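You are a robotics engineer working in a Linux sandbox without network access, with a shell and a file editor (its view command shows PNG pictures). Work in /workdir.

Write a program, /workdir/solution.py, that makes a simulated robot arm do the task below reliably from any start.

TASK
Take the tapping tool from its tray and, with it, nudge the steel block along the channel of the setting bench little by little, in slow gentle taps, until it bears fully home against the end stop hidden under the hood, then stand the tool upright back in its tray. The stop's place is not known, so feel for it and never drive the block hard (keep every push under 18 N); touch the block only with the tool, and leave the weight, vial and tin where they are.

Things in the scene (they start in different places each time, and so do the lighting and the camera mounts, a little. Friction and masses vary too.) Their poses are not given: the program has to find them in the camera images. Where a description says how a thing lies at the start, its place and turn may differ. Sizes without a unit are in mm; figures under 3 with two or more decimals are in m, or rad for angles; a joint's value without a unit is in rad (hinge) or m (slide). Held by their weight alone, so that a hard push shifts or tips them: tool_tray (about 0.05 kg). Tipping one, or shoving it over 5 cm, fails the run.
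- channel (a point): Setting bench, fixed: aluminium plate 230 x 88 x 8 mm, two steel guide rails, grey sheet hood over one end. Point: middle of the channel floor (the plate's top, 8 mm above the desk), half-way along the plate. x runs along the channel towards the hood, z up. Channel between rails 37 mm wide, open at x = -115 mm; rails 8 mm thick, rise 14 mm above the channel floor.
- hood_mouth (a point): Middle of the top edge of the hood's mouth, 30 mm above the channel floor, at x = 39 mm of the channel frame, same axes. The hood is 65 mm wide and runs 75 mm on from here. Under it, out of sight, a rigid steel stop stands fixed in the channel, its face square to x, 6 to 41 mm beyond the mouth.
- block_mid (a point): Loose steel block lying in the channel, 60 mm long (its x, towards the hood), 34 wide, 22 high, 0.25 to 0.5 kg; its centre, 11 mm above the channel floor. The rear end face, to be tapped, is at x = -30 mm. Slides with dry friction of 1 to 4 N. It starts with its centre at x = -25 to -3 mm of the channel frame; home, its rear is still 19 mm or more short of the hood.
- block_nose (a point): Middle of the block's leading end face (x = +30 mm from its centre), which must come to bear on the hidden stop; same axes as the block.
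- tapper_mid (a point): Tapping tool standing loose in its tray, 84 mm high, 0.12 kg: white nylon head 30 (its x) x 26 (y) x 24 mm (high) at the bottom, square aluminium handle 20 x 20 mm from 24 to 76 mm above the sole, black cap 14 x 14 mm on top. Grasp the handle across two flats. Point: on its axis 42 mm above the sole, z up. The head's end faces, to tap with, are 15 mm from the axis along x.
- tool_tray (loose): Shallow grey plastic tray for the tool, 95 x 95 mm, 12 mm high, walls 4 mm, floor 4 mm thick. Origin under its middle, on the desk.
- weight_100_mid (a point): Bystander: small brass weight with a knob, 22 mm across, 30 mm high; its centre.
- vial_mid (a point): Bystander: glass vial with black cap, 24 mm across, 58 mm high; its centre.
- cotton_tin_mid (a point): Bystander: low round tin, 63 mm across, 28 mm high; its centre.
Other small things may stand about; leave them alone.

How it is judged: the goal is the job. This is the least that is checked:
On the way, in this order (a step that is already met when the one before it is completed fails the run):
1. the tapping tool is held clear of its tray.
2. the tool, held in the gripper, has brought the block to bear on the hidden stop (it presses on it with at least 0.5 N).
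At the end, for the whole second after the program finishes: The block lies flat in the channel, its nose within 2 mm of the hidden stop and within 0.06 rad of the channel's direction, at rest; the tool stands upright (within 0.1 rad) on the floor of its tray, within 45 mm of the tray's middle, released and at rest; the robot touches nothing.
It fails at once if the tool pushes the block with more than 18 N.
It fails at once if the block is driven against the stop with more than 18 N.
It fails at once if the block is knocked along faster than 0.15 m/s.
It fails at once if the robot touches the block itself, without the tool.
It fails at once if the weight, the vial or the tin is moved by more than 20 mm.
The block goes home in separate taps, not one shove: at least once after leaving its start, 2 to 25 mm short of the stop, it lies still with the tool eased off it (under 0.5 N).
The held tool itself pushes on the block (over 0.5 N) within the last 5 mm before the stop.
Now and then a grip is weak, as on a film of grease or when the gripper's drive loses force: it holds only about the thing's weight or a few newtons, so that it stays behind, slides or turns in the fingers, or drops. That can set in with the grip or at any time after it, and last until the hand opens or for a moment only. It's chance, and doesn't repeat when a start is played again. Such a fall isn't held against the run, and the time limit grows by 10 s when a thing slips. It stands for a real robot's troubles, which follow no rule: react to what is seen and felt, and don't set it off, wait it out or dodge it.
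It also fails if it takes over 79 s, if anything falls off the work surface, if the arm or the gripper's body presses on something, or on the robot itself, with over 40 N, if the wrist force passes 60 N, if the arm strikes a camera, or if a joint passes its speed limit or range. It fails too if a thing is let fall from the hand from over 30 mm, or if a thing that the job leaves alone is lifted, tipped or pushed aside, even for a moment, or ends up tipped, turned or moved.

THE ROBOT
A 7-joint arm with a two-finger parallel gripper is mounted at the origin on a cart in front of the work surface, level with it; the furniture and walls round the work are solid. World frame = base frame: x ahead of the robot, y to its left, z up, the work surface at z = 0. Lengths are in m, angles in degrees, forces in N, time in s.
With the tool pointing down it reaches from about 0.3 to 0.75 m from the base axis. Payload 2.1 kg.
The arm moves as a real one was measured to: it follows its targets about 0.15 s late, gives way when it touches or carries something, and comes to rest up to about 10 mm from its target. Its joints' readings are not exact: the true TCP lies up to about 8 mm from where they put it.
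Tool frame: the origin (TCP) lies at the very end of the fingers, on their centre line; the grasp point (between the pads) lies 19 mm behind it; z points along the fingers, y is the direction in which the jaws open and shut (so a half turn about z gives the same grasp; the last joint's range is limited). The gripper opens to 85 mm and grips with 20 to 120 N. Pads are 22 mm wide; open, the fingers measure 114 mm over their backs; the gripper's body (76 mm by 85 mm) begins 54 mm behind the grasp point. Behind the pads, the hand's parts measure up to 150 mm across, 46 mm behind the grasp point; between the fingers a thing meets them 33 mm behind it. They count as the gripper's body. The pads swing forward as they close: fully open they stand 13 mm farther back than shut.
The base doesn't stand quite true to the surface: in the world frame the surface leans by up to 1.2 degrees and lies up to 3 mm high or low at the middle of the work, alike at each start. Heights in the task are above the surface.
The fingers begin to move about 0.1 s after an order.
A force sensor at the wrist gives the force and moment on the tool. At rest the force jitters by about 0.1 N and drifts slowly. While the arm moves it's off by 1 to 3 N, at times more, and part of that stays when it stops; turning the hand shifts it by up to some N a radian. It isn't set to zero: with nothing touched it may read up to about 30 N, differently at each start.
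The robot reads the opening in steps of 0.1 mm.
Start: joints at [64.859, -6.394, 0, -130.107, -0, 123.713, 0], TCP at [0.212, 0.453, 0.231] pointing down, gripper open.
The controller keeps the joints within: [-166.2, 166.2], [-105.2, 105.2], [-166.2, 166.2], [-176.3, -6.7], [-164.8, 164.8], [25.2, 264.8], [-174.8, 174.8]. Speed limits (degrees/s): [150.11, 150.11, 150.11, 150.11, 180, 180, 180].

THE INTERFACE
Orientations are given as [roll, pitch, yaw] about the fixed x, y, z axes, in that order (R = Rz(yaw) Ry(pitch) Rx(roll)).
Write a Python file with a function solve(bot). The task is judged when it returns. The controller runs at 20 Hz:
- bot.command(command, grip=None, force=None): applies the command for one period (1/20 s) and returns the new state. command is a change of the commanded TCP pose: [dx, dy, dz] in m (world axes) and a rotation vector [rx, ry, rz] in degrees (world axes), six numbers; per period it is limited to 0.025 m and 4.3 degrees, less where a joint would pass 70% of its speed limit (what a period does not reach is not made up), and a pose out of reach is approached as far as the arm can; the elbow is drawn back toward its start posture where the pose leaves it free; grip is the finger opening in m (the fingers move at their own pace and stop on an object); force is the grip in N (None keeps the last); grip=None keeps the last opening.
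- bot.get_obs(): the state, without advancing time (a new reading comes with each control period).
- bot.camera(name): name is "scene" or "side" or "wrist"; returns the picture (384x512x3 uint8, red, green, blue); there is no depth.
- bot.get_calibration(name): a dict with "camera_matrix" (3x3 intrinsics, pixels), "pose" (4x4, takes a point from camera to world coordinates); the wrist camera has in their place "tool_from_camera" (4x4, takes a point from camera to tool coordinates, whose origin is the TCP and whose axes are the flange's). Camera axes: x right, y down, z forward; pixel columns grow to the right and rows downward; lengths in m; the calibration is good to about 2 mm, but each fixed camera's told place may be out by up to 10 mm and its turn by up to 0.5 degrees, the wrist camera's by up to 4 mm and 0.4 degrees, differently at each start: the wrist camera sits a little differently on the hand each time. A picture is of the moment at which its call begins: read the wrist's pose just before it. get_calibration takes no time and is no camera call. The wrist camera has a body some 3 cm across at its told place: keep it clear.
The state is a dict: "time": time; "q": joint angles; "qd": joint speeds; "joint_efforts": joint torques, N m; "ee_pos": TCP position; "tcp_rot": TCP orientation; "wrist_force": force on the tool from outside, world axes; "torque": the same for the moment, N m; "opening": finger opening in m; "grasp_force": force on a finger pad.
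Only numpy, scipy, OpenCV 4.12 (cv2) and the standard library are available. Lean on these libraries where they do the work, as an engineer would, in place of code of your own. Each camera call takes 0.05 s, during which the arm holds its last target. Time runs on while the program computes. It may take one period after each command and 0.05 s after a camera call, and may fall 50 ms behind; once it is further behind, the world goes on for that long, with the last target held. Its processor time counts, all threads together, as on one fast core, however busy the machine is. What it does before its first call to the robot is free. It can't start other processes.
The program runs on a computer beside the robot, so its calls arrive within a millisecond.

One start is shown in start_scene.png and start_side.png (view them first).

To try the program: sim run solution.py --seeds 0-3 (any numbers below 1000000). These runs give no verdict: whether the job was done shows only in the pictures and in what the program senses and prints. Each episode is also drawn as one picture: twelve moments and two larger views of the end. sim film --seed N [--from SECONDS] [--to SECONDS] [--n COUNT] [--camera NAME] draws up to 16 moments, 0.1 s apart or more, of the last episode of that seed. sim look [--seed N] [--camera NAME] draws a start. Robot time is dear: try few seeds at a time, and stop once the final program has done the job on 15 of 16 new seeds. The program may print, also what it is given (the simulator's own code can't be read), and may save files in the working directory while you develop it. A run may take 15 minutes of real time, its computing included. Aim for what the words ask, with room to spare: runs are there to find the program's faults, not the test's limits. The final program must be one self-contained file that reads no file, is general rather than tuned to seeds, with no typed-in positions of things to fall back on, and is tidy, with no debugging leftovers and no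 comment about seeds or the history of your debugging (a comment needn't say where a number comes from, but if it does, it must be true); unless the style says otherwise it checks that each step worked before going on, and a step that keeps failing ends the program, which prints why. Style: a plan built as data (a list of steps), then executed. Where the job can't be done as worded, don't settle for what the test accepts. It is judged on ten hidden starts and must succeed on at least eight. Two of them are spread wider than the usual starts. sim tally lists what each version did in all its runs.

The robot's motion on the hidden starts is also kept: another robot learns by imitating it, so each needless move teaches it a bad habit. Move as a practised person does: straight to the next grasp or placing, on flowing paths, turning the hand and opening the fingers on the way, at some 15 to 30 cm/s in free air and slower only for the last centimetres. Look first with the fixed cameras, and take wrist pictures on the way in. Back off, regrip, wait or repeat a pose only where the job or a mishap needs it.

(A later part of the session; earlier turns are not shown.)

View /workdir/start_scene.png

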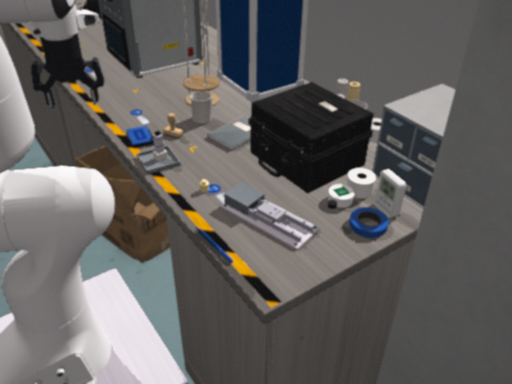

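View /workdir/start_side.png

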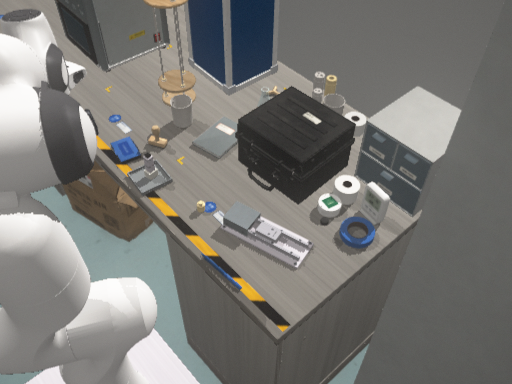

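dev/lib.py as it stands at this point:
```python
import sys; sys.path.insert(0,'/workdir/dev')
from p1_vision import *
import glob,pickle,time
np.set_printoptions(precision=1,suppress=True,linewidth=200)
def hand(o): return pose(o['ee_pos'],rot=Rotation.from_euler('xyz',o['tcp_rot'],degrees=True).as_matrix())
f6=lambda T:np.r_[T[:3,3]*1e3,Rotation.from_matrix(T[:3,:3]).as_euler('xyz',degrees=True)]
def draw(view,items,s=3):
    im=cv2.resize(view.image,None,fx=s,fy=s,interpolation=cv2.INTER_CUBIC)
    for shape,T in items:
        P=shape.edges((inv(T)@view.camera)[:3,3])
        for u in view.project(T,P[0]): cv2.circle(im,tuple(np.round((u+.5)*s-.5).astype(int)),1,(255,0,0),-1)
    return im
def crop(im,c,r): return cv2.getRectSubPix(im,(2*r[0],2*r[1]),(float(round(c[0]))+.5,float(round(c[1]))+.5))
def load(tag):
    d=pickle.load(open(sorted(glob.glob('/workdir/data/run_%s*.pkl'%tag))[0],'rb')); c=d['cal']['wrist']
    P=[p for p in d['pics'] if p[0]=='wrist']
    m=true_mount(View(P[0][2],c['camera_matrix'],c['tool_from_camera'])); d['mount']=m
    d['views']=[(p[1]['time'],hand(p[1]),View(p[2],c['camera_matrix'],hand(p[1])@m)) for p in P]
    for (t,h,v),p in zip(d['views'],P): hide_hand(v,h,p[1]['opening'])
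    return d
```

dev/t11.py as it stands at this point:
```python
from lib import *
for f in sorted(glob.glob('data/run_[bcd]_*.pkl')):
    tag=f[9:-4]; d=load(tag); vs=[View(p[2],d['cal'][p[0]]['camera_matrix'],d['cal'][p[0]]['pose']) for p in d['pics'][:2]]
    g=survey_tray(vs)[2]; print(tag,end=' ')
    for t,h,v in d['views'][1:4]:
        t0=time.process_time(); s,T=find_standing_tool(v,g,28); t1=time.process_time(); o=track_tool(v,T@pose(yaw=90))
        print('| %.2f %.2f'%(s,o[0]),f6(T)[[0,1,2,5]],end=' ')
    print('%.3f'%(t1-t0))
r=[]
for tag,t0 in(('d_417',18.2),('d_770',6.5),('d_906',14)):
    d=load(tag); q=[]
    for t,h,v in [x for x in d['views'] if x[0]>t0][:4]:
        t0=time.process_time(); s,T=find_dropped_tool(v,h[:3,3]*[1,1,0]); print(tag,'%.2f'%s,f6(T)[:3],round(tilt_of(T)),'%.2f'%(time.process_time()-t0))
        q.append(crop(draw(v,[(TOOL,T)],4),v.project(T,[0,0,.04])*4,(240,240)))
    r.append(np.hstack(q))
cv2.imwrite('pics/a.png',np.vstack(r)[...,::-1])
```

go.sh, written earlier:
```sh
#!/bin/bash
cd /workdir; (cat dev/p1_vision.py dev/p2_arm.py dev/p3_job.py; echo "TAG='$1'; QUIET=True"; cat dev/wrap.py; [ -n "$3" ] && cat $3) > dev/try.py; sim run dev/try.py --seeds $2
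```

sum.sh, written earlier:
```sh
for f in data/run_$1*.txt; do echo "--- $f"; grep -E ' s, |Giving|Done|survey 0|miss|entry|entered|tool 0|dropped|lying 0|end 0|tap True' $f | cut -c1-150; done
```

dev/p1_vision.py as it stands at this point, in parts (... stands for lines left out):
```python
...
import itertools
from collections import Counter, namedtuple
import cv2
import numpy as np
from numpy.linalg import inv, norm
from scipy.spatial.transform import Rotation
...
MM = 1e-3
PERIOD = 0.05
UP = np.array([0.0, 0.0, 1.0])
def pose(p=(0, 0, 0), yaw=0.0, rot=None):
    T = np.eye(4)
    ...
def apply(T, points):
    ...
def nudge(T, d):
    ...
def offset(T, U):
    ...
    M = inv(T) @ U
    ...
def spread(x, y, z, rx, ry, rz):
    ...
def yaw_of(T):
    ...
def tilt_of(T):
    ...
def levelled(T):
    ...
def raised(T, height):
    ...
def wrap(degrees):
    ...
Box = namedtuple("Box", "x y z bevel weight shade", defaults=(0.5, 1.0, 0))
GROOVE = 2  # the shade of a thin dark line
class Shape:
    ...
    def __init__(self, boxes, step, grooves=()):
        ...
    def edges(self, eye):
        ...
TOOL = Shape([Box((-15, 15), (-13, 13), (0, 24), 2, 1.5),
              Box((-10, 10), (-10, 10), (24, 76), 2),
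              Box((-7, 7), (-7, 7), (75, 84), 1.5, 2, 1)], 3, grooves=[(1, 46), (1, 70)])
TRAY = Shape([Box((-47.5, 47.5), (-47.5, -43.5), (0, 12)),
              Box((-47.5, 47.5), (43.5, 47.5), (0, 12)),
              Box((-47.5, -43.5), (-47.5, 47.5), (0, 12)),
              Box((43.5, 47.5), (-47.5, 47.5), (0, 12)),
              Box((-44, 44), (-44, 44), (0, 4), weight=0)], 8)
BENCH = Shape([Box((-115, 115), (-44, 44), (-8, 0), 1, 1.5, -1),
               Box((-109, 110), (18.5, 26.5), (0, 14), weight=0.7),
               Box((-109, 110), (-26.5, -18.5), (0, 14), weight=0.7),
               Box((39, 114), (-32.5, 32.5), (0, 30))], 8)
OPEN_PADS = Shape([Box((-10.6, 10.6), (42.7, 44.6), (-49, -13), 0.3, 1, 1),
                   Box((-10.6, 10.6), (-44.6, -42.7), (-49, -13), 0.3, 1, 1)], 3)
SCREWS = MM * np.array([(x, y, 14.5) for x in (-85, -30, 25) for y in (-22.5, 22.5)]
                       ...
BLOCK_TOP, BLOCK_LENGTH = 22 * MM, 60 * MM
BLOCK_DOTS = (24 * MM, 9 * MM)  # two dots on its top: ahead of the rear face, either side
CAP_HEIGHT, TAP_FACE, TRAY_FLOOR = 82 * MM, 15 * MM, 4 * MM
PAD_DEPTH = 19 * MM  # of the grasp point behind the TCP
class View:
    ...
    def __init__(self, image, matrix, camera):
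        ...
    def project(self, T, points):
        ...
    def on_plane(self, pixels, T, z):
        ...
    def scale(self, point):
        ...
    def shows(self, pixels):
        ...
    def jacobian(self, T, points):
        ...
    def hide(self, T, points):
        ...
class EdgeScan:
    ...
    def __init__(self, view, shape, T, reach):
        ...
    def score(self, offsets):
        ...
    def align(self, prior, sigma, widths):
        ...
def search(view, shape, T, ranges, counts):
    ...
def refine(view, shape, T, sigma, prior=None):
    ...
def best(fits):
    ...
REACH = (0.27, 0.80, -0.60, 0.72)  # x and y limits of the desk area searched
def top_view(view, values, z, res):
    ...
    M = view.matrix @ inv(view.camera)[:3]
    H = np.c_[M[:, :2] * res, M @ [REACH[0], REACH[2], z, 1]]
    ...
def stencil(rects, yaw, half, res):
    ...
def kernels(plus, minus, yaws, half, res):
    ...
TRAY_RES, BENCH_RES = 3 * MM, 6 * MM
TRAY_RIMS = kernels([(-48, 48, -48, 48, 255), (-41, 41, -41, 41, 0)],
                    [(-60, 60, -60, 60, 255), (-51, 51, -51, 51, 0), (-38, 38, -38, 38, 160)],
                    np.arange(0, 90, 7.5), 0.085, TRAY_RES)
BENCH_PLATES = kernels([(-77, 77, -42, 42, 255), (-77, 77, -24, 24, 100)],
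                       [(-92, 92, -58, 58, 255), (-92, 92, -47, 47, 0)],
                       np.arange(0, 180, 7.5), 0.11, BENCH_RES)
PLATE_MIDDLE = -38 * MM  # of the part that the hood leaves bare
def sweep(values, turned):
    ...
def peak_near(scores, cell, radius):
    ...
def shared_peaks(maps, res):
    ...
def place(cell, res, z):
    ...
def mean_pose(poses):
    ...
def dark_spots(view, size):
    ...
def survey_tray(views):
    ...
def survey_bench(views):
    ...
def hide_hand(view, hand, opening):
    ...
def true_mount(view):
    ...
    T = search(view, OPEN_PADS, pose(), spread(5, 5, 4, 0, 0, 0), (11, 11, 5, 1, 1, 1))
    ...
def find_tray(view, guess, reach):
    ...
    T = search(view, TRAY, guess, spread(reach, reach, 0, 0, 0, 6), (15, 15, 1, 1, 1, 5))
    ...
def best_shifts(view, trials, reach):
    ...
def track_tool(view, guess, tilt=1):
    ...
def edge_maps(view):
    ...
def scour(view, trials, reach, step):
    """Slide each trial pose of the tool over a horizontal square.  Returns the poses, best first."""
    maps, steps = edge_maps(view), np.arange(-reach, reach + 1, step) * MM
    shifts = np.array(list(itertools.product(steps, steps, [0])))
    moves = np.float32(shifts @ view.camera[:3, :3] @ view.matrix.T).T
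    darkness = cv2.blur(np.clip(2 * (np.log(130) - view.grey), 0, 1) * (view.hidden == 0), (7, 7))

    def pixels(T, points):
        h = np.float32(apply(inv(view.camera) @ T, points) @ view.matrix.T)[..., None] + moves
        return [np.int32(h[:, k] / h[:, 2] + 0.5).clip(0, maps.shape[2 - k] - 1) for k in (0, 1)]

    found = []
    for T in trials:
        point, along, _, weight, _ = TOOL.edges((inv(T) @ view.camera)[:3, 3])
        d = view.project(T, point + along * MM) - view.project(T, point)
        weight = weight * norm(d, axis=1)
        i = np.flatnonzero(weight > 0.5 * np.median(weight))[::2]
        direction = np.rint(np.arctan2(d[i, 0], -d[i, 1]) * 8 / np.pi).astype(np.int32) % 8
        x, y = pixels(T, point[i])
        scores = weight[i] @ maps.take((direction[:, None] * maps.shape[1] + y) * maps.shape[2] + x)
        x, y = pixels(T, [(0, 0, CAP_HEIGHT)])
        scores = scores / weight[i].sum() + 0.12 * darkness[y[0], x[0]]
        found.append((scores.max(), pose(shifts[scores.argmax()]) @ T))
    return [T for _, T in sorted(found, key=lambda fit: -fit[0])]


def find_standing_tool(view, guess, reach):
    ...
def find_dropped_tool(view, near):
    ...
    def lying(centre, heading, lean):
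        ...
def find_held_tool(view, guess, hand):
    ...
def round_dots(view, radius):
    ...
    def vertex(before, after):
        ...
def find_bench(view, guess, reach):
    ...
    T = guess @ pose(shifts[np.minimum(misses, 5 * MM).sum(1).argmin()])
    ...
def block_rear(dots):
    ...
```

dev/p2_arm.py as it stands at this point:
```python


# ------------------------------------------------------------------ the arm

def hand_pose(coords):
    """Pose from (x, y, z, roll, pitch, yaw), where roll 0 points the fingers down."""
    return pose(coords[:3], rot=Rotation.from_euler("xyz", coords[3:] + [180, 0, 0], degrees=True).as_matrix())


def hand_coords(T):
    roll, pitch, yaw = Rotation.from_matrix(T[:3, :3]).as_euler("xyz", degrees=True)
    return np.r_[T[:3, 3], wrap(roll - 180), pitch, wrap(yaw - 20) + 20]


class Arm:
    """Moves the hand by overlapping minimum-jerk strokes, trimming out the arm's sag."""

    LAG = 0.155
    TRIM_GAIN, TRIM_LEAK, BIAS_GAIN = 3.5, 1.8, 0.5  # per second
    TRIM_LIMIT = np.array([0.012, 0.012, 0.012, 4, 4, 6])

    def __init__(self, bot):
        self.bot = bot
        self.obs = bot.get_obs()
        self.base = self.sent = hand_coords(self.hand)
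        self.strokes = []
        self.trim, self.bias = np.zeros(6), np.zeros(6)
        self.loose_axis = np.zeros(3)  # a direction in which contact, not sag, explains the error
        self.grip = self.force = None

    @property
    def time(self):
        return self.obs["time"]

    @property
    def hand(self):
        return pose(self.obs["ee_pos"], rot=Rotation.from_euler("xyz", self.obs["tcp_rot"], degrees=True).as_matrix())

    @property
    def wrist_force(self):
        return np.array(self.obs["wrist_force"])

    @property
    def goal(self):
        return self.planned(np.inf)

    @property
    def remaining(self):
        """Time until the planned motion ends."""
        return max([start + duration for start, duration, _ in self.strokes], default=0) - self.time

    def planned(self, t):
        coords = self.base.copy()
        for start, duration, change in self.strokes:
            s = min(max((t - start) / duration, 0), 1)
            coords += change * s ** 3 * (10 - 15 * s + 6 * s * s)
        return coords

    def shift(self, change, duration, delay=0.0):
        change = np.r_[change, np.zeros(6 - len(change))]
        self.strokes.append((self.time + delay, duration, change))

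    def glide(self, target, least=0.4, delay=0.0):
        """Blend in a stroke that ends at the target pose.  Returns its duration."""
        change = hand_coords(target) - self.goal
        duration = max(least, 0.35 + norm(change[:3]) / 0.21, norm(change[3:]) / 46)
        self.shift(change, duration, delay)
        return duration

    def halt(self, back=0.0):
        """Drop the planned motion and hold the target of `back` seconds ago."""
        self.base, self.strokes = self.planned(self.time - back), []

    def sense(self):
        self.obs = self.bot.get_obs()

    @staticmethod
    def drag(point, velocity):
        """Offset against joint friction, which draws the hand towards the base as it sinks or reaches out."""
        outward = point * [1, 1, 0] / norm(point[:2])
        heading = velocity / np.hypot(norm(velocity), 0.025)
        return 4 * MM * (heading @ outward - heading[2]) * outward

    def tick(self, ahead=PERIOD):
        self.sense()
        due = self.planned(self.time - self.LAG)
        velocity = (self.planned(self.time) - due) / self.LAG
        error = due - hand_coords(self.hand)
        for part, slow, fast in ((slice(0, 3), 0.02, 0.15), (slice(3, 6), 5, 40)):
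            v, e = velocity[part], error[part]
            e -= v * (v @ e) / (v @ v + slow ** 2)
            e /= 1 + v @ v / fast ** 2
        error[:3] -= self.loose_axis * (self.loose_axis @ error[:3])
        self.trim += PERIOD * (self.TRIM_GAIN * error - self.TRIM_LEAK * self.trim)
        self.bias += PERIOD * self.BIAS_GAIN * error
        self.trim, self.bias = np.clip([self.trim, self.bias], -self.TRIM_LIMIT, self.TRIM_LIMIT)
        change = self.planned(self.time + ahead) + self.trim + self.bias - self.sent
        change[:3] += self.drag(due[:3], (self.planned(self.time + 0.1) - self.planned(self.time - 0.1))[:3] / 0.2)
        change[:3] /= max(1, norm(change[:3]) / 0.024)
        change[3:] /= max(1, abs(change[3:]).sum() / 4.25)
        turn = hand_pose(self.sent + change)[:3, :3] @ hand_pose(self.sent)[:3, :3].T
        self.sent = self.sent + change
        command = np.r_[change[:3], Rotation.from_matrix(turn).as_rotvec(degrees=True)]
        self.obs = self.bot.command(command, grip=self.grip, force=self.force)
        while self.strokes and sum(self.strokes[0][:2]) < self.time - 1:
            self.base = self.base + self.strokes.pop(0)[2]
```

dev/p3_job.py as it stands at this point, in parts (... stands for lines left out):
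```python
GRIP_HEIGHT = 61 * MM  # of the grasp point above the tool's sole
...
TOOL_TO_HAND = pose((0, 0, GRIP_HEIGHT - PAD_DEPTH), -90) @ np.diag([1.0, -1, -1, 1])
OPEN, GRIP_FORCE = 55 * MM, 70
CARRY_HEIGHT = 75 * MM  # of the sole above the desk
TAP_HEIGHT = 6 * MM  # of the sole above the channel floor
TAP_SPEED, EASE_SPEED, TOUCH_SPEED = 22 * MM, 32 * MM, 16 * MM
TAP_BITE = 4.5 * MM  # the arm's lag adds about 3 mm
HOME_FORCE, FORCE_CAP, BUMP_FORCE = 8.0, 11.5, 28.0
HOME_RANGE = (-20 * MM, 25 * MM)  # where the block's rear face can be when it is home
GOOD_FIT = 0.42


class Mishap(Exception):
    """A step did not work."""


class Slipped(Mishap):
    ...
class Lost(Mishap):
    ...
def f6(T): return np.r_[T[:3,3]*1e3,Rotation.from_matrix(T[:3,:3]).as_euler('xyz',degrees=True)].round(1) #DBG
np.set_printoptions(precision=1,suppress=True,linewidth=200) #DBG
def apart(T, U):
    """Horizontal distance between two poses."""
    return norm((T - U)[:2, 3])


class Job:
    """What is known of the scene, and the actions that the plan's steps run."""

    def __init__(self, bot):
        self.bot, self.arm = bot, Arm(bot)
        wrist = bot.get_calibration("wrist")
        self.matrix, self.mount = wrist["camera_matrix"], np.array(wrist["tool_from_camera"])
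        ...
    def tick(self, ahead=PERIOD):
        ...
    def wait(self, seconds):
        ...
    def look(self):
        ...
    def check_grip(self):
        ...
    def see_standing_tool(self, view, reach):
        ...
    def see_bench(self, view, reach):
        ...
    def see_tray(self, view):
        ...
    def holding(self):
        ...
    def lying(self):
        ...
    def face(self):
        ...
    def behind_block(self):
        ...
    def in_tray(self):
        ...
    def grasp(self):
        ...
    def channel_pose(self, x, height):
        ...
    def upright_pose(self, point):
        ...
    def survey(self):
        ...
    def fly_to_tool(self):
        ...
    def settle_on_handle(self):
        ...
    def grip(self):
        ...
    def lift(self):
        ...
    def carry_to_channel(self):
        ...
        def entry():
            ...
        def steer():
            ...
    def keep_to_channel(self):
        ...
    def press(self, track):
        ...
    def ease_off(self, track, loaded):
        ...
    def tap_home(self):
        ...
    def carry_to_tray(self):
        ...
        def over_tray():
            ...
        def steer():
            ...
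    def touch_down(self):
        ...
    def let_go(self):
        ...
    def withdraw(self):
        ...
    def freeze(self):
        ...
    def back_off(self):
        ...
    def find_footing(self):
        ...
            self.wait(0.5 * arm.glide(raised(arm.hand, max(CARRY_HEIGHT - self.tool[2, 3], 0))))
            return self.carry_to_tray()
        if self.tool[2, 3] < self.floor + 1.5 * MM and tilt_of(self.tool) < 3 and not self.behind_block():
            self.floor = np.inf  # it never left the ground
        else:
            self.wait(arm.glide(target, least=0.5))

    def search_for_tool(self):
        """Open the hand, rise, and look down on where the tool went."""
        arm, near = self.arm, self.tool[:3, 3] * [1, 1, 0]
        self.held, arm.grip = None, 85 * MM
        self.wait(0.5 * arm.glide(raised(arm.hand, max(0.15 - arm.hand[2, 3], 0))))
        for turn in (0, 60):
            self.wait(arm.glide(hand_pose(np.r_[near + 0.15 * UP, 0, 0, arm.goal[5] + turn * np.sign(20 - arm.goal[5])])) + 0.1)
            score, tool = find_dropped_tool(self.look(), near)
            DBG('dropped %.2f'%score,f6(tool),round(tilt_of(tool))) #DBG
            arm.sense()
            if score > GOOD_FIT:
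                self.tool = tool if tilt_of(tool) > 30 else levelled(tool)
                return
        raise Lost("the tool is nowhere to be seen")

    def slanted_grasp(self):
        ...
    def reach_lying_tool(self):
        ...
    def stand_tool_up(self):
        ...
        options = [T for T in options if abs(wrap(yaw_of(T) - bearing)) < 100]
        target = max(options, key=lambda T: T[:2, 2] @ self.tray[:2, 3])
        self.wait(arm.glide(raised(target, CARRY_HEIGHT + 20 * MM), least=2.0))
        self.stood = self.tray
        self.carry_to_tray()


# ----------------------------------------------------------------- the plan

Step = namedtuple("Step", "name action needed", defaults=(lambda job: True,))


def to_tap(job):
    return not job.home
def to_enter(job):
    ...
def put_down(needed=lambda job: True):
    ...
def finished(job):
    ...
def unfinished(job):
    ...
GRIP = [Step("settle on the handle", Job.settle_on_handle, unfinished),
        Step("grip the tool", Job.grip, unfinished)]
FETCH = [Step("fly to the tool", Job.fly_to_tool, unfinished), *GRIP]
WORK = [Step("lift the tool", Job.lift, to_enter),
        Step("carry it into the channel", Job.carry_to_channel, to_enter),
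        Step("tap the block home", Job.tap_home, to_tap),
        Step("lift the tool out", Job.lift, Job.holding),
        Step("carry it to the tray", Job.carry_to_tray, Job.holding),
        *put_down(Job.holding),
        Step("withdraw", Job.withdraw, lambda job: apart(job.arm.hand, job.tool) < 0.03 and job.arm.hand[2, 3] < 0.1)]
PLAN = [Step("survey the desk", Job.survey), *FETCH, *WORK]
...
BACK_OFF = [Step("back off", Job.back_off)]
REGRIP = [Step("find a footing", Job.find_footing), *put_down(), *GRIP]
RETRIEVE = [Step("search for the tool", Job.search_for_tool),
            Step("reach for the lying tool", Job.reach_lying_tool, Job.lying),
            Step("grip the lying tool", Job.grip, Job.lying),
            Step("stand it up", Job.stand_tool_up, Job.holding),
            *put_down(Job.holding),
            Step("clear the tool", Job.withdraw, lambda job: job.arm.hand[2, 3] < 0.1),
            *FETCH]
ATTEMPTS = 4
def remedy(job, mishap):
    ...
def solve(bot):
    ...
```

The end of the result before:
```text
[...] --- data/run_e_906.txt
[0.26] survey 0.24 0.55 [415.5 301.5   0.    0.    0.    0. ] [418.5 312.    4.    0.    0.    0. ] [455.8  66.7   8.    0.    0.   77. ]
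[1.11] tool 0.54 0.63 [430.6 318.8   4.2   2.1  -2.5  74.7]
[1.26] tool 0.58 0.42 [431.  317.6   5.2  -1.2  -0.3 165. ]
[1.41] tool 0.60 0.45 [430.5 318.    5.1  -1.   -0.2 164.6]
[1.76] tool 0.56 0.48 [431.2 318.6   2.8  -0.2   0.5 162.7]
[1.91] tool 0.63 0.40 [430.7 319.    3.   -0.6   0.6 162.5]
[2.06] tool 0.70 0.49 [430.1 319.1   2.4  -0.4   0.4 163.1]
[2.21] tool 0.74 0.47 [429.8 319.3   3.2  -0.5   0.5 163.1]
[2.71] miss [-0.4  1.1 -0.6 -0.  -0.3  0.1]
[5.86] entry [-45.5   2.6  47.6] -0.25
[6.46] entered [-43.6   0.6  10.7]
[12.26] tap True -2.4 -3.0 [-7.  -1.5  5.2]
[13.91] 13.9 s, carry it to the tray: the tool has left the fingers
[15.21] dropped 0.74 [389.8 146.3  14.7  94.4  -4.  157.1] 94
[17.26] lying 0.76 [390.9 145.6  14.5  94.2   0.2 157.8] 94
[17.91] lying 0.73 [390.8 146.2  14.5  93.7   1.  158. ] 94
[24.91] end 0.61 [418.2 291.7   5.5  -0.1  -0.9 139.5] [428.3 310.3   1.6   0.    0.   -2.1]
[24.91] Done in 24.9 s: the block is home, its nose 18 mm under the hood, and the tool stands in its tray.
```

```bash
cd /workdir; cat > dev/t12.py <<'E'
from lib import *
for tag,a,b in(('e_770',12,30),('e_906',15,25)):
    d=load(tag); L=d['log']; c=np.cumsum([l[0][:3] for l in L],0)+d['pics'][0][1]['ee_pos']
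    for l,k in list(zip(L,c))[::7]:
        o=l[2]
        if a<o['time']<b: print('%.2f'%o['time'],((k-o['ee_pos'])*1e3).round(),(o['ee_pos']*1e3).round(),o['tcp_rot'].round(),o['q'].round(),o['qd'].round(),o['wrist_force'].round())
E
python3 dev/t12.py; sim film --seed 13 --from 13 --to 25 --n 12 --camera scene
```

```text
12.53 [ 5.  2. -2.] [462.  27. 151.] [-180.    0.   66.] [  12.   -5.   -9. -142.   -1.  137.  -61.] [-1.  0.  1. -0.  0. -0. -0.] [-2. 17.  5.]
12.88 [ 7.  1. -2.] [462.  27. 150.] [-180.    0.   66.] [  11.   -5.   -8. -142.   -1.  137.  -61.] [-3.  1.  3.  1.  0. -0.  5.] [-2. 17.  5.]
13.22 [ 5. -6. -4.] [465.  28. 147.] [-180.    1.   58.] [  10.   -4.   -7. -141.   -1.  137.  -54.] [-3.  5.  4.  3. -1. -0. 37.] [-2. 17.  5.]
13.57 [-0. -9. -3.] [467.  19. 141.] [-180.    3.   41.] [   9.   -2.   -6. -139.   -3.  134.  -36.] [ -4.   9.   1.  11.  -3. -16.  60.] [-2. 17.  4.]
13.93 [ 1. -3. -7.] [466.   3. 133.] [180.   9.  18.] [   7.    2.   -6. -134.   -3.  128.  -14.] [ -7.  16.   0.  16.   3. -17.  60.] [-2. 18.  6.]
14.28 [ 1. -0. -4.] [467.  -9. 119.] [180.  14.  -6.] [   5.    8.   -6. -129.    2.  123.    3.] [ -8.  14.  -4.  13.  22. -12.  45.] [-1. 18.  4.]
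14.62 [ 1.  3. -1.] [467. -22. 108.] [-180.   18.  -31.] [   1.   11.   -8. -126.   11.  120.   18.] [-12.   7.  -4.   3.  28.  -4.  38.] [ 1. 17.  5.]
14.97 [0. 5. 0.] [469. -30. 101.] [-180.   24.  -56.] [  -3.   13.   -9. -126.   21.  120.   30.] [-13.   1.  -1.  -5.  33.  -0.  32.] [ 1. 17.  5.]
15.32 [5. 3. 6.] [466. -32.  94.] [179.  30. -76.] [  -7.   13.   -9. -129.   31.  121.   38.] [-4. -1. -0. -6. 16.  7. 14.] [-0. 16.  5.]
15.68 [-0. -0.  5.] [469. -31.  97.] [179.  30. -82.] [  -8.   11.   -8. -131.   34.  123.   42.] [-5. -6.  4. -7.  4.  6.  3.] [ 0. 16.  5.]
16.07 [  4.   7. -12.] [467. -32.  97.] [-180.   30.  -83.] [ -10.   11.   -7. -132.   35.  124.   42.] [-3. -0.  6. -3.  4.  4. -0.] [ 0. 16.  5.]
16.43 [ 6. -3. -4.] [462. -14.  67.] [179.  30. -85.] [ -10.   13.   -4. -134.   38.  128.   41.] [-3. 11.  6.  0.  3.  8. -4.] [-0. 17.  4.]
16.82 [ 8.  4. -1.] [464. -17.  63.] [180.  31. -84.] [ -12.   14.   -2. -134.   38.  129.   40.] [-3.  0.  5.  1.  1. -0. -0.] [ 0. 16.  4.]
17.18 [  3.   1. -12.] [466.  -8.  59.] [180.  31. -83.] [ -13.   15.   -0. -134.   39.  130.   40.] [-2.  6.  5. -1.  2.  7. -0.] [-0. 16.  5.]
17.52 [ 5.  2. -4.] [462.  -1.  39.] [179.  30. -84.] [ -13.   17.    1. -134.   40.  132.   39.] [-2.  4.  5. -1.  3.  6. -2.] [-0. 16.  5.]
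17.88 [ 3. -1. -1.] [462.   3.  35.] [180.  30. -84.] [ -14.   17.    3. -135.   40.  133.   39.] [-3.  0.  2. -1. -0.  1. -1.] [-0. 16.  5.]
18.23 [ 4. -1. -2.] [462.   3.  35.] [180.  31. -84.] [ -15.   17.    3. -135.   40.  134.   39.] [-2. -0.  2. -0.  0.  1.  0.] [-0. 16.  5.]
18.62 [ 1. -2. -2.] [463.   3.  35.] [-180.   31.  -84.] [ -16.   17.    4. -135.   40.  134.   39.] [-1. -0.  1. -0. -0.  0.  0.] [ 0. 16.  4.]
18.98 [-5. -0. 37.] [466.   2.  41.] [-179.   30.  -83.] [ -16.   16.    4. -135.   40.  134.   39.] [ -1. -12.   1.  -0.  -4.  -2.   4.] [-0. 16.  1.]
19.38 [-13.  -1.  18.] [470.   4. 123.] [-178.   30.  -83.] [ -17.    6.    4. -135.   36.  125.   46.] [ -3. -22.  -0.   0. -10. -22.  15.] [ 1. 17.  6.]
19.73 [-3.  6.  5.] [462.   4. 141.] [-180.   30.  -83.] [ -17.    3.    4. -135.   33.  122.   48.] [ 1. -0.  1. -0. -5. -0.  1.] [-0. 15.  3.]
20.07 [-0. 13.  6.] [461.  30. 143.] [179.  27. -77.] [ -15.    3.    6. -134.   30.  122.   50.] [ 13.  -4.   9.   2. -19.  -0.   9.] [-0. 16.  3.]
20.43 [-1. 19.  2.] [461.  83. 148.] [179.  18. -64.] [  -8.    1.   11. -134.   20.  126.   54.] [ 23.  -4.  16.  -3. -35.  18.  15.] [ 1. 14.  3.]
20.77 [ 2. 25.  5.] [456. 157. 146.] [179.   6. -48.] [   0.    0.   17. -136.    7.  133.   60.] [ 25.  -2.  16.  -4. -42.  20.  20.] [-1. 16.  4.]
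21.12 [ 7. 31.  3.] [450. 236. 152.] [179.  -7. -30.] [   9.   -0.   21. -137.  -10.  139.   68.] [ 23.  -0.  10.  -2. -55.  19.  27.] [-0. 17.  3.]
21.48 [ 9. 35.  0.] [446. 311. 155.] [179. -21. -13.] [  16.    2.   23. -137.  -33.  146.   79.] [ 19.  10.  -0.   0. -74.  23.  35.] [-1. 18.  3.]
21.82 [ 8. 29.  3.] [447. 376. 155.] [179. -33.   4.] [  22.    5.   21. -136.  -63.  154.   94.] [  17.    9.  -14.    4. -100.   22.   53.] [-2. 18.  3.]
22.18 [ 2. 22.  5.] [450. 414. 155.] [178. -45.  21.] [  26.    8.   18. -134. -104.  160.  119.] [  -0.    7.   -1.    6. -126.    9.   87.] [-2. 17.  2.]
22.52 [-1. 20.  9.] [449. 427. 154.] [179. -54.  35.] [  24.   10.   19. -133. -148.  161.  152.] [ -15.    2.   15.   -0. -116.   -0.   91.] [-3. 16.  2.]
22.98 [  3.   8. -21.] [447. 448. 153.] [-178.  -59.   37.] [  18.   12.   27. -133. -161.  155.  162.] [  0.  16.   4.  -5.  21. -25. -13.] [-2. 17.  4.]
23.38 [  7.  10. -15.] [444. 445. 100.] [180. -56.  34.] [  19.   19.   27. -133. -152.  151.  154.] [ 3. 14. -6.  6.  1. -3. -7.] [-2. 17.  2.]
23.73 [ 0. 15.  3.] [447. 443.  70.] [179. -55.  35.] [  19.   23.   26. -131. -153.  148.  153.] [ 1.  8.  0.  1. -9. -9. -0.] [-3. 15.  5.]
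24.07 [-5.  8.  3.] [446. 448.  70.] [179. -56.  37.] [  20.   24.   26. -131. -155.  148.  154.] [ 1. -0. -0. -1. -1. -1.  3.] [-2. 16.  4.]
24.43 [-19. -10.  35.] [430. 442.  67.] [-180.  -55.   35.] [  20.   22.   27. -134. -155.  147.  156.] [  0. -19.   4. -17.  -0.   0.   9.] [-2. 17.  3.]
24.82 [-3.  1.  8.] [400. 417. 111.] [179. -58.  37.] [  20.   10.   28. -143. -155.  147.  160.] [  0. -19.   0. -13.   2.   1.   4.] [-3. 16.  5.]
25.18 [ 6. 13.  4.] [401. 414. 119.] [179. -53.  35.] [  20.    9.   27. -140. -148.  156.  154.] [  0.   0. -16.  29.  66.  61. -74.] [-3. 16.  4.]
25.68 [24. 32. 16.] [413. 419. 125.] [176. -38.  35.] [  24.   10.   17. -135. -104.  170.  106.] [  7.   3.  -7.  -0.  89.   2. -89.] [-2. 17.  4.]
26.02 [32. 24. 19.] [420. 433. 132.] [177. -31.  35.] [  24.   11.   18. -135.  -68.  170.   71.] [  -9.   -0.   13.   -2.  117.   -3. -116.] [-3. 17.  4.]
26.38 [29. 31. 19.] [430. 430. 139.] [178. -25.  29.] [  22.   11.   23. -133.  -43.  162.   54.] [ 15.   1.  -0.  14.  11. -39.  41.] [-1. 17.  5.]
26.73 [35. 28. 15.] [426. 434. 142.] [177. -23.   5.] [  31.   13.   19. -126.  -41.  145.   77.] [ 27.  12. -15.  27.  11. -48.  69.] [-2. 17.  5.]
27.07 [33. 32. 11.] [433. 434. 139.] [177. -22. -23.] [  39.   19.   14. -114.  -35.  130.   99.] [ 19.  21. -15.  37.  23. -42.  57.] [-2. 18.  5.]
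27.62 [30. 30.  1.] [439. 433.  86.] [177. -21. -53.] [  45.   30.    7. -102.  -26.  120.  121.] [ 6. 17. -8.  6.  3. -0. 22.] [-0. 17.  4.]
27.98 [34. 33. 13.] [437. 432.  47.] [178. -21. -58.] [  48.   34.    4. -102.  -26.  123.  126.] [ 7.  7. -8. -0. -0. 10.  8.] [-0. 17.  4.]
28.32 [28. 29. 27.] [441. 434.  40.] [179. -22. -58.] [  49.   35.    2. -102.  -26.  125.  127.] [ 4. -0. -4. -0.  1.  1. -0.] [-0. 17.  4.]
28.68 [26. 25. 23.] [442. 437.  47.] [179. -22. -58.] [  51.   34.    1. -102.  -25.  125.  126.] [ 3. -2. -4. -1.  3.  0. -5.] [-0. 18.  5.]
29.02 [28. 28. 23.] [440. 433.  46.] [178. -22. -57.] [  52.   34.   -0. -102.  -25.  125.  125.] [ 3. -0. -4. -0.  2. -0. -1.] [-0. 18.  4.]
29.38 [29. 29. 24.] [440. 433.  46.] [179. -22. -57.] [  53.   34.   -1. -102.  -24.  125.  125.] [ 3. -0. -3. -0.  2.  1. -0.] [-0. 18.  4.]
29.73 [28. 28. 23.] [441. 434.  47.] [179. -22. -57.] [  54.   34.   -2. -102.  -23.  125.  125.] [ 2. -0. -3. -0.  1.  0. -2.] [-0. 18.  5.]
15.56 [ 2.  2. -1.] [445. 205. 149.] [180.   0. -13.] [  19.   -1.    5. -137.    0.  136.   37.] [ 1. -0. -0.  0. -0. -0. -9.] [ 3. 10. -3.]
15.91 [ -0.   9. -13.] [445. 206. 142.] [179.   3.  -3.] [  19.    2.    5. -135.    1.  133.   27.] [ -0.  18.  -0.  18.   3. -20. -50.] [ 3. 10. -2.]
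16.26 [ -2.   6. -13.] [439. 221. 114.] [180.  12.  16.] [  21.   11.    5. -126.    1.  125.    9.] [  7.  28.   3.  26.  -3. -25. -45.] [ 3. 10. -2.]
16.61 [ 3. -3. -8.] [430. 235.  84.] [180.  21.  37.] [  24.   20.    6. -117.   -5.  117.   -4.] [ 11.  25.   2.  22. -25. -22. -32.] [ 3. 11. -2.]
16.96 [ 5. -6.  2.] [426. 239.  64.] [180.  29.  58.] [  29.   27.    7. -111.  -15.  109.  -14.] [ 17.  15.  -0.  14. -30. -19. -26.] [ 3. 10. -2.]
17.36 [ 3. -4.  2.] [429. 236.  65.] [-180.   34.   67.] [  32.   29.    6. -108.  -19.  106.  -19.] [ 1.  0. -4.  2. -0. -2. -8.] [ 3.  9. -2.]
17.71 [  2.  -8. -14.] [421. 226.  52.] [-179.   36.   68.] [  33.   30.    4. -109.  -19.  106.  -20.] [  4.   6.  -7. -11.  -1.  11.  -0.] [ 2.  9. -2.]
18.11 [ 1. -2.  2.] [422. 219.  35.] [-180.   35.   68.] [  34.   31.    2. -111.  -19.  110.  -20.] [ 3. -0. -3. -0.  0.  4. -0.] [ 3.  9. -2.]
18.46 [-3. -5. -3.] [421. 215.  30.] [180.  35.  68.] [  35.   30.    1. -113.  -19.  111.  -20.] [ 2. -0. -4. -7. -0.  7.  0.] [ 3. 10. -2.]
18.81 [-2. -1. -4.] [415. 204.  17.] [180.  34.  68.] [  36.   30.   -0. -115.  -19.  114.  -20.] [ 1.  0. -3. -7.  0.  9.  0.] [ 3. 10. -2.]
19.16 [-0.  1. -1.] [413. 200.  10.] [180.  34.  68.] [  36.   30.   -1. -117.  -19.  116.  -20.] [ 2. -0. -2. -1. -0.  1. -0.] [ 3. 10. -2.]
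19.51 [-1.  3. -3.] [414. 200.  10.] [180.  34.  68.] [  37.   30.   -2. -117.  -19.  116.  -20.] [ 1.  0. -2. -0.  1.  0. -1.] [ 3. 10. -2.]
19.91 [-1.  3. -4.] [414. 200.  10.] [180.  34.  68.] [  37.   30.   -3. -117.  -19.  116.  -20.] [ 1. -0. -1.  0.  1.  0. -1.] [ 3.  9. -1.]
20.26 [-4.  1. 21.] [413. 200.  11.] [180.  34.  68.] [  38.   30.   -3. -117.  -18.  116.  -20.] [ 2. -2. -1. -0.  2. -0. -2.] [ 3.  9. -4.]
20.66 [-12.  -4.  29.] [420. 204.  77.] [179.  33.  68.] [  39.   23.   -4. -117.  -18.  110.  -23.] [  2. -27.  -0.   0.   2. -27.  -7.] [ 4. 10. -3.]
21.01 [-5.  1.  5.] [415. 202. 115.] [180.  33.  68.] [  39.   18.   -4. -117.  -17.  106.  -24.] [ 0. -1. -2. -0.  4. -0. -1.] [ 3. 10. -3.]
21.36 [-6. 10.  9.] [419. 213. 120.] [-180.   26.   65.] [  39.   15.   -5. -120.  -13.  111.  -25.] [ -6. -27.  -2. -27.  19.  41.  -4.] [ 2. 10. -3.]
21.71 [-4. 15.  9.] [420. 239. 130.] [180.   5.  60.] [  36.    3.   -5. -135.   -3.  133.  -27.] [ -3. -32.   0. -50.  37.  76. -12.] [ 2.  9. -2.]
22.06 [ 4. 10. 14.] [420. 275. 138.] [-180.  -18.   54.] [  38.   -5.   -5. -150.   20.  162.  -39.] [ 28.  -9.  -5. -31. 113.  74. -73.] [ 4. 10. -3.]
22.41 [ 7. 18. 11.] [424. 285. 148.] [-180.  -31.   50.] [  52.   -5.  -12. -153.   63.  175.  -73.] [  30.   -0.  -20.    9.  125.   12. -110.] [ 2. 10. -4.]
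22.76 [ 7. 30.  2.] [425. 289. 155.] [-180.  -38.   49.] [  56.   -5.  -15. -148.  106.  176. -112.] [  -0.    7.    1.   19.  116.    1. -109.] [ 3.  9. -4.]
23.21 [  4.  27. -21.] [433. 300. 133.] [177. -42.  52.] [  53.    1.  -15. -143.  132.  172. -142.] [-13.  20.   0.  -1. -12. -33. -11.] [ 2. 10. -2.]
23.61 [ 6. 27. -7.] [428. 303.  81.] [179. -41.  55.] [  51.    8.  -15. -143.  132.  163. -146.] [  0.  14.   0.   2.  24.  -7. -16.] [ 3. 10. -4.]
23.96 [ 4. 23.  3.] [430. 306.  65.] [179. -42.  51.] [  52.   11.  -15. -141.  141.  163. -152.] [ 6.  1. -5.  2. 12.  0. -8.] [ 3. 10. -4.]
24.31 [-5. 20.  6.] [432. 306.  66.] [178. -42.  51.] [  53.   11.  -17. -141.  142.  163. -152.] [ 4.  0. -3. -0.  0.  0. -1.] [ 3. 10. -2.]
24.66 [-20.   7.  39.] [423. 293.  73.] [178. -41.  52.] [  54.    9.  -18. -144.  142.  164. -153.] [ -0. -28.  -2. -16. -10.  17.   0.] [ 3. 10. -3.]
picture: /workdir/pics/part_0_13.png
```

```bash
cd /workdir; python3 - <<'E'
s=open('dev/p1_vision.py').read()
s=s.replace("darkness = cv2.blur(np.clip(2 * (np.log(130) - view.grey), 0, 1) * (view.hidden == 0), (7, 7))","darkness = cv2.blur(dark_spots(view, 15).clip(0, 0.6) * (view.hidden == 0), (7, 7))")
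s=s.replace("0.12 * darkness","0.2 * darkness")
open('dev/p1_vision.py','w').write(s)
s=open('dev/p2_arm.py').read()
s=s.replace('''    def sense(self):''','''    def resync(self):
        """At rest in free air: forget what the controller's speed limits may have cut from a swing."""
        self.base = self.sent = hand_coords(self.hand)
        self.strokes, self.trim, self.bias = [], np.zeros(6), np.zeros(6)

    def sense(self):''')
open('dev/p2_arm.py','w').write(s)
s=open('dev/p3_job.py').read()
a=s.index("    def search_for_tool"); b=s.index("# ----------------------------------------------------------------- the plan")
s=s[:a]+'''    def swing(self, target):
        """Go to a pose in free air and come to rest there."""
        self.wait(self.arm.glide(target) + 0.25)
        miss = offset(target, self.arm.hand)
        if norm(miss[:3]) > 10 * MM or norm(miss[3:]) > np.radians(4):
            self.arm.resync()
            self.wait(self.arm.glide(target) + 0.25)

    def search_for_tool(self):
        """Open the hand, rise, and look down on where the tool went, if need be from a second side."""
        arm, near = self.arm, self.tool[:3, 3] * [1, 1, 0]
        self.held, arm.grip = None, 85 * MM
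        self.wait(0.5 * arm.glide(raised(arm.hand, max(SEARCH_HEIGHT - arm.hand[2, 3], 0))))
        for turn in (0, 60):
            yaw = arm.goal[5] + turn * np.sign(20 - arm.goal[5])
            self.swing(hand_pose(np.r_[near + SEARCH_HEIGHT * UP, 0, 0, yaw]))
            score, tool = find_dropped_tool(self.look(), near)
            DBG('dropped %.2f'%score,f6(tool),round(tilt_of(tool))) #DBG
            arm.sense()
            if score > GOOD_FIT:
                self.tool = tool
                return
        raise Lost("the tool is nowhere to be seen")

    def slanted_grasp(self):
        """The hand's pose on the lying tool's handle, leaning towards the cap.

        Where the cap points at the robot, the hand is turned round and leans less,
        to keep within the last joint's range and out of line with the forearm.
        """
        heading, rise = bearing(self.tool[:3, 2]), 90 - tilt_of(self.tool)
        pitch = 30 - rise
        if abs(wrap(heading - bearing(self.tool[:3, 3]))) > 130:
            heading, pitch = heading + 180, rise - 20
        return hand_pose(np.r_[apply(self.tool, (0, 0, GRIP_HEIGHT)), 0, pitch, heading]) @ pose(3 * MM * UP)

    def reach_lying_tool(self):
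        arm = self.arm
        arm.grip = 42 * MM
        self.swing(self.slanted_grasp() @ pose(-55 * MM * UP))
        view = self.look()
        score, tool = best(track_tool(view, self.tool @ pose(yaw=roll), 3) for roll in (0, 90))
        DBG('lying %.2f'%score,f6(tool),round(tilt_of(tool))) #DBG
        if score < 0.35:
            raise Lost("the lying tool is not under the hand")
        self.tool = tool
        rest, end = arm.wrist_force, arm.time + arm.glide(self.slanted_grasp(), least=1.5) + 0.3
        while arm.time < end:
            self.tick()
            if (arm.wrist_force - rest)[2] > 6:
                arm.halt()
                self.wait(arm.glide(raised(arm.hand, 2 * MM)))
                break

    def stand_tool_up(self):
        """Raise the lying tool and swing it upright over the tray, the hand leaning sideways to the arm."""
        arm = self.arm
        arm.shift(0.11 * UP, 1.0)
        self.wait(0.6)
        self.look()
        options = [pose(self.tray[:3, 3] + 0.095 * UP, yaw) @ inv(self.held) for yaw in range(0, 360, 5)]
        target = min(options, key=lambda T: abs(wrap(bearing(T[:3, 2]) - bearing(T[:3, 3]) - 55)))
        self.wait(0.7 * arm.glide(hand_pose(hand_coords(target) * [1, 1, 1, 0, 0, 1] + np.r_[0.02 * UP, 0, 0, 0])))
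        self.swing(target)
        self.stood = self.tray
        self.carry_to_tray()


'''+s[b:]
s=s.replace("GOOD_FIT = 0.42\n","SEARCH_HEIGHT = 0.15  # of the TCP, when looking for a dropped tool\nGOOD_FIT = 0.42\n")
s=s.replace('''class Job:''','''def bearing(vector):
    return np.degrees(np.arctan2(vector[1], vector[0]))


class Job:''')
open('dev/p3_job.py','w').write(s)
E
OMP_NUM_THREADS=1 python3 dev/t11.py | tail -12; sed -i 's/|tool 0|/|/' dev/sum.sh; dev/go.sh f 12-15 dev/inj_drop.py | grep -v drawn; bash dev/sum.sh f
```

```text
d_417 0.72 [448.8 150.   15. ] 95 0.91
d_417 0.81 [449.3 150.5  16. ] 96 0.81
d_417 0.82 [449.1 150.3  16. ] 96 0.76
d_417 0.69 [448.7 149.8  15. ] 95 0.80
d_770 0.60 [458.4  61.7  39.3] 91 1.29
d_770 0.55 [458.4  60.9  39.9] 91 1.96
d_770 0.56 [458.5  60.7  39.6] 90 1.85
d_770 0.60 [458.5  61.4  38.8] 90 1.88
d_906 0.74 [392.9 153.1  13.3] 93 0.90
d_906 0.69 [393.8 153.6  11.8] 91 0.83
d_906 0.69 [393.9 153.6  11.5] 91 0.83
d_906 0.75 [392.9 153.1  14. ] 94 0.89
seed 12: ran (27.64 s, 0.49 s of it while the program computed)
  peaks (forces smoothed over 0.04 s; joint_speed as a share of its limit): {'wrist_N': 9.41, 'joint_speed': 0.69}
  printed:
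    /workdir/data/run_f_906 [26.34] Done in 26.3 s: the block is home, its nose 18 mm under the hood, and the tool stands in its tray.
seed 13: ran (43.85 s, 0.9 s of it while the program computed)
  peaks (forces smoothed over 0.04 s; joint_speed as a share of its limit): {'wrist_N': 9.49, 'joint_speed': 0.7}
  printed:
    /workdir/data/run_f_770 [42.50] Done in 42.5 s: the block is home, its nose 21 mm under the hood, and the tool stands in its tray.
seed 14: ran (32.57 s, 0.53 s of it while the program computed)
  peaks (forces smoothed over 0.04 s; joint_speed as a share of its limit): {'wrist_N': 8.7, 'joint_speed': 0.7}
  printed:
    /workdir/data/run_f_703 [31.27] Done in 31.3 s: the block is home, its nose 29 mm under the hood, and the tool stands in its tray.
seed 15: ran (29.92 s, 1.77 s of it while the program computed)
  peaks (forces smoothed over 0.04 s; joint_speed as a share of its limit): {'wrist_N': 27.76, 'joint_speed': 0.73}
  printed:
    /workdir/data/run_f_712 [28.62] Giving up: the step 'grip the lying tool' keeps failing.
4 run
--- data/run_f_703.txt
[0.25] survey 0.21 0.46 [420.  340.5   0.    0.    0.    0. ] [415.5 345.    4.    0.    0.    0. ] [544.9 126.    8.    0.   -0.  104.1]
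[2.65] miss [-0.7  1.  -0.9 -0.  -0.3  0.1]
[5.70] entry [-54.2   1.5  45.3] -0.3
[6.30] entered [-54.1   0.3   7.6]
[15.00] tap True 8.1 8.0 [2.4 0.6 6.2]
[17.65] 17.6 s, touch down: the tool has left the fingers
[19.27] dropped 0.72 [402.6 324.8  32.9 108.9   0.4 -90.3] 109
[21.52] lying 0.65 [402.5 328.   32.8 109.3   1.  -90.3] 109
[31.27] end 0.66 [ 430.3  339.8    4.6   -0.3   -1.  -179.8] [430.6 339.4   2.1   0.    0.   -0.5]
[31.27] Done in 31.3 s: the block is home, its nose 29 mm under the hood, and the tool stands in its tray.
--- data/run_f_712.txt
[0.28] survey 0.32 0.50 [433.5 351.    0.    0.    0.   15. ] [436.5 348.    4.    0.    0.    0. ] [461.6  98.4   8.    0.    0.   71.2]
[3.58] miss [-0.4  1.1 -0.9 -0.  -0.3 -0.3]
[6.43] 6.4 s, carry it into the channel: the tool has left the fingers
[7.95] dropped 0.71 [380.6 124.3  13.7  93.5  -2.1   6. ] 93
[10.60] lying 0.70 [376.3 123.2  12.8  94.1   0.    6.1] 94
[12.50] 12.5 s, grip the lying tool: the hand has run into something
[14.53] dropped 0.61 [380.9 123.9  18.1  94.   -0.8  -0.9] 94
[15.88] lying 0.72 [377.6 124.3  12.6  93.3   2.1  -0. ] 93
[17.88] 17.9 s, grip the lying tool: the hand has run into something
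[19.95] dropped 0.65 [381.1 124.2  16.9  93.7  -0.1  -2.9] 94
[21.30] lying 0.77 [378.4 124.9  12.5  93.3   2.7  -2.1] 93
[23.30] 23.3 s, grip the lying tool: the hand has run into something
[25.32] dropped 0.62 [381.4 124.8  18.9  94.1  -0.5  -3. ] 94
[26.67] lying 0.70 [378.6 125.   12.9  93.8   0.4  -2.5] 94
[28.62] 28.6 s, grip the lying tool: the hand has run into something
[28.62] Giving up: the step 'grip the lying tool' keeps failing.
--- data/run_f_770.txt
[0.25] survey 0.33 0.51 [438.  439.5   0.    0.    0.   15. ] [438.  442.5   4.    0.    0.    0. ] [458.7  27.3   8.    0.    0.   96.2]
[3.15] miss [ 1.6  1.4 -1.7 -0.5  0.3  0.9]
[6.40] 6.4 s, carry it into the channel: the tool has left the fingers
[8.20] dropped 0.61 [458.8  61.7  39.6  91.2  -0.2   7.3] 91
[10.65] lying 0.64 [457.8  61.6  37.  128.6 -88.6 -32.2] 91
[20.80] end 0.63 [442.9 435.3   6.9  -0.6   0.  -79.3] [443.4 436.2   3.7   0.    0.   16.1]
[24.85] miss [-1.2  2.5 -0.6 -0.3  0.8 -0. ]
[28.65] entry [-57.3   2.5  43. ] -0.2
[29.25] entered [-57.    1.3  10.2]
[37.65] tap True 0.2 0.1 [-5.3 -0.   5.6]
[42.50] end 0.64 [447.1 439.6   8.1   0.4   0.7 -84.6] [445.4 442.1   3.7   0.    0.   14.2]
[42.50] Done in 42.5 s: the block is home, its nose 21 mm under the hood, and the tool stands in its tray.
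--- data/run_f_906.txt
[0.28] survey 0.24 0.55 [415.5 301.5   0.    0.    0.    0. ] [418.5 312.    4.    0.    0.    0. ] [455.8  66.7   8.    0.    0.   77. ]
[2.73] miss [-0.4  1.1 -0.6 -0.  -0.3  0.1]
[6.03] entry [-44.    1.7  51.6] -0.3
[6.63] entered [-43.9   0.3   9.8]
[12.38] tap True -2.2 -2.5 [-9.3 -0.4  4.6]
[14.03] 14.0 s, carry it to the tray: the tool has left the fingers
[15.54] dropped 0.84 [ 378.6  144.    18.5 -174.5   83.   -83.9] 97
[18.34] lying 0.84 [ 379.6  145.3   17.8 -165.5   83.   -74.3] 97
[26.34] end 0.66 [423.2 303.1   5.3   0.7  -0.2  90.5] [424.1 303.2   1.5   0.    0.   -1.9]
[26.34] Done in 26.3 s: the block is home, its nose 18 mm under the hood, and the tool stands in its tray.
```

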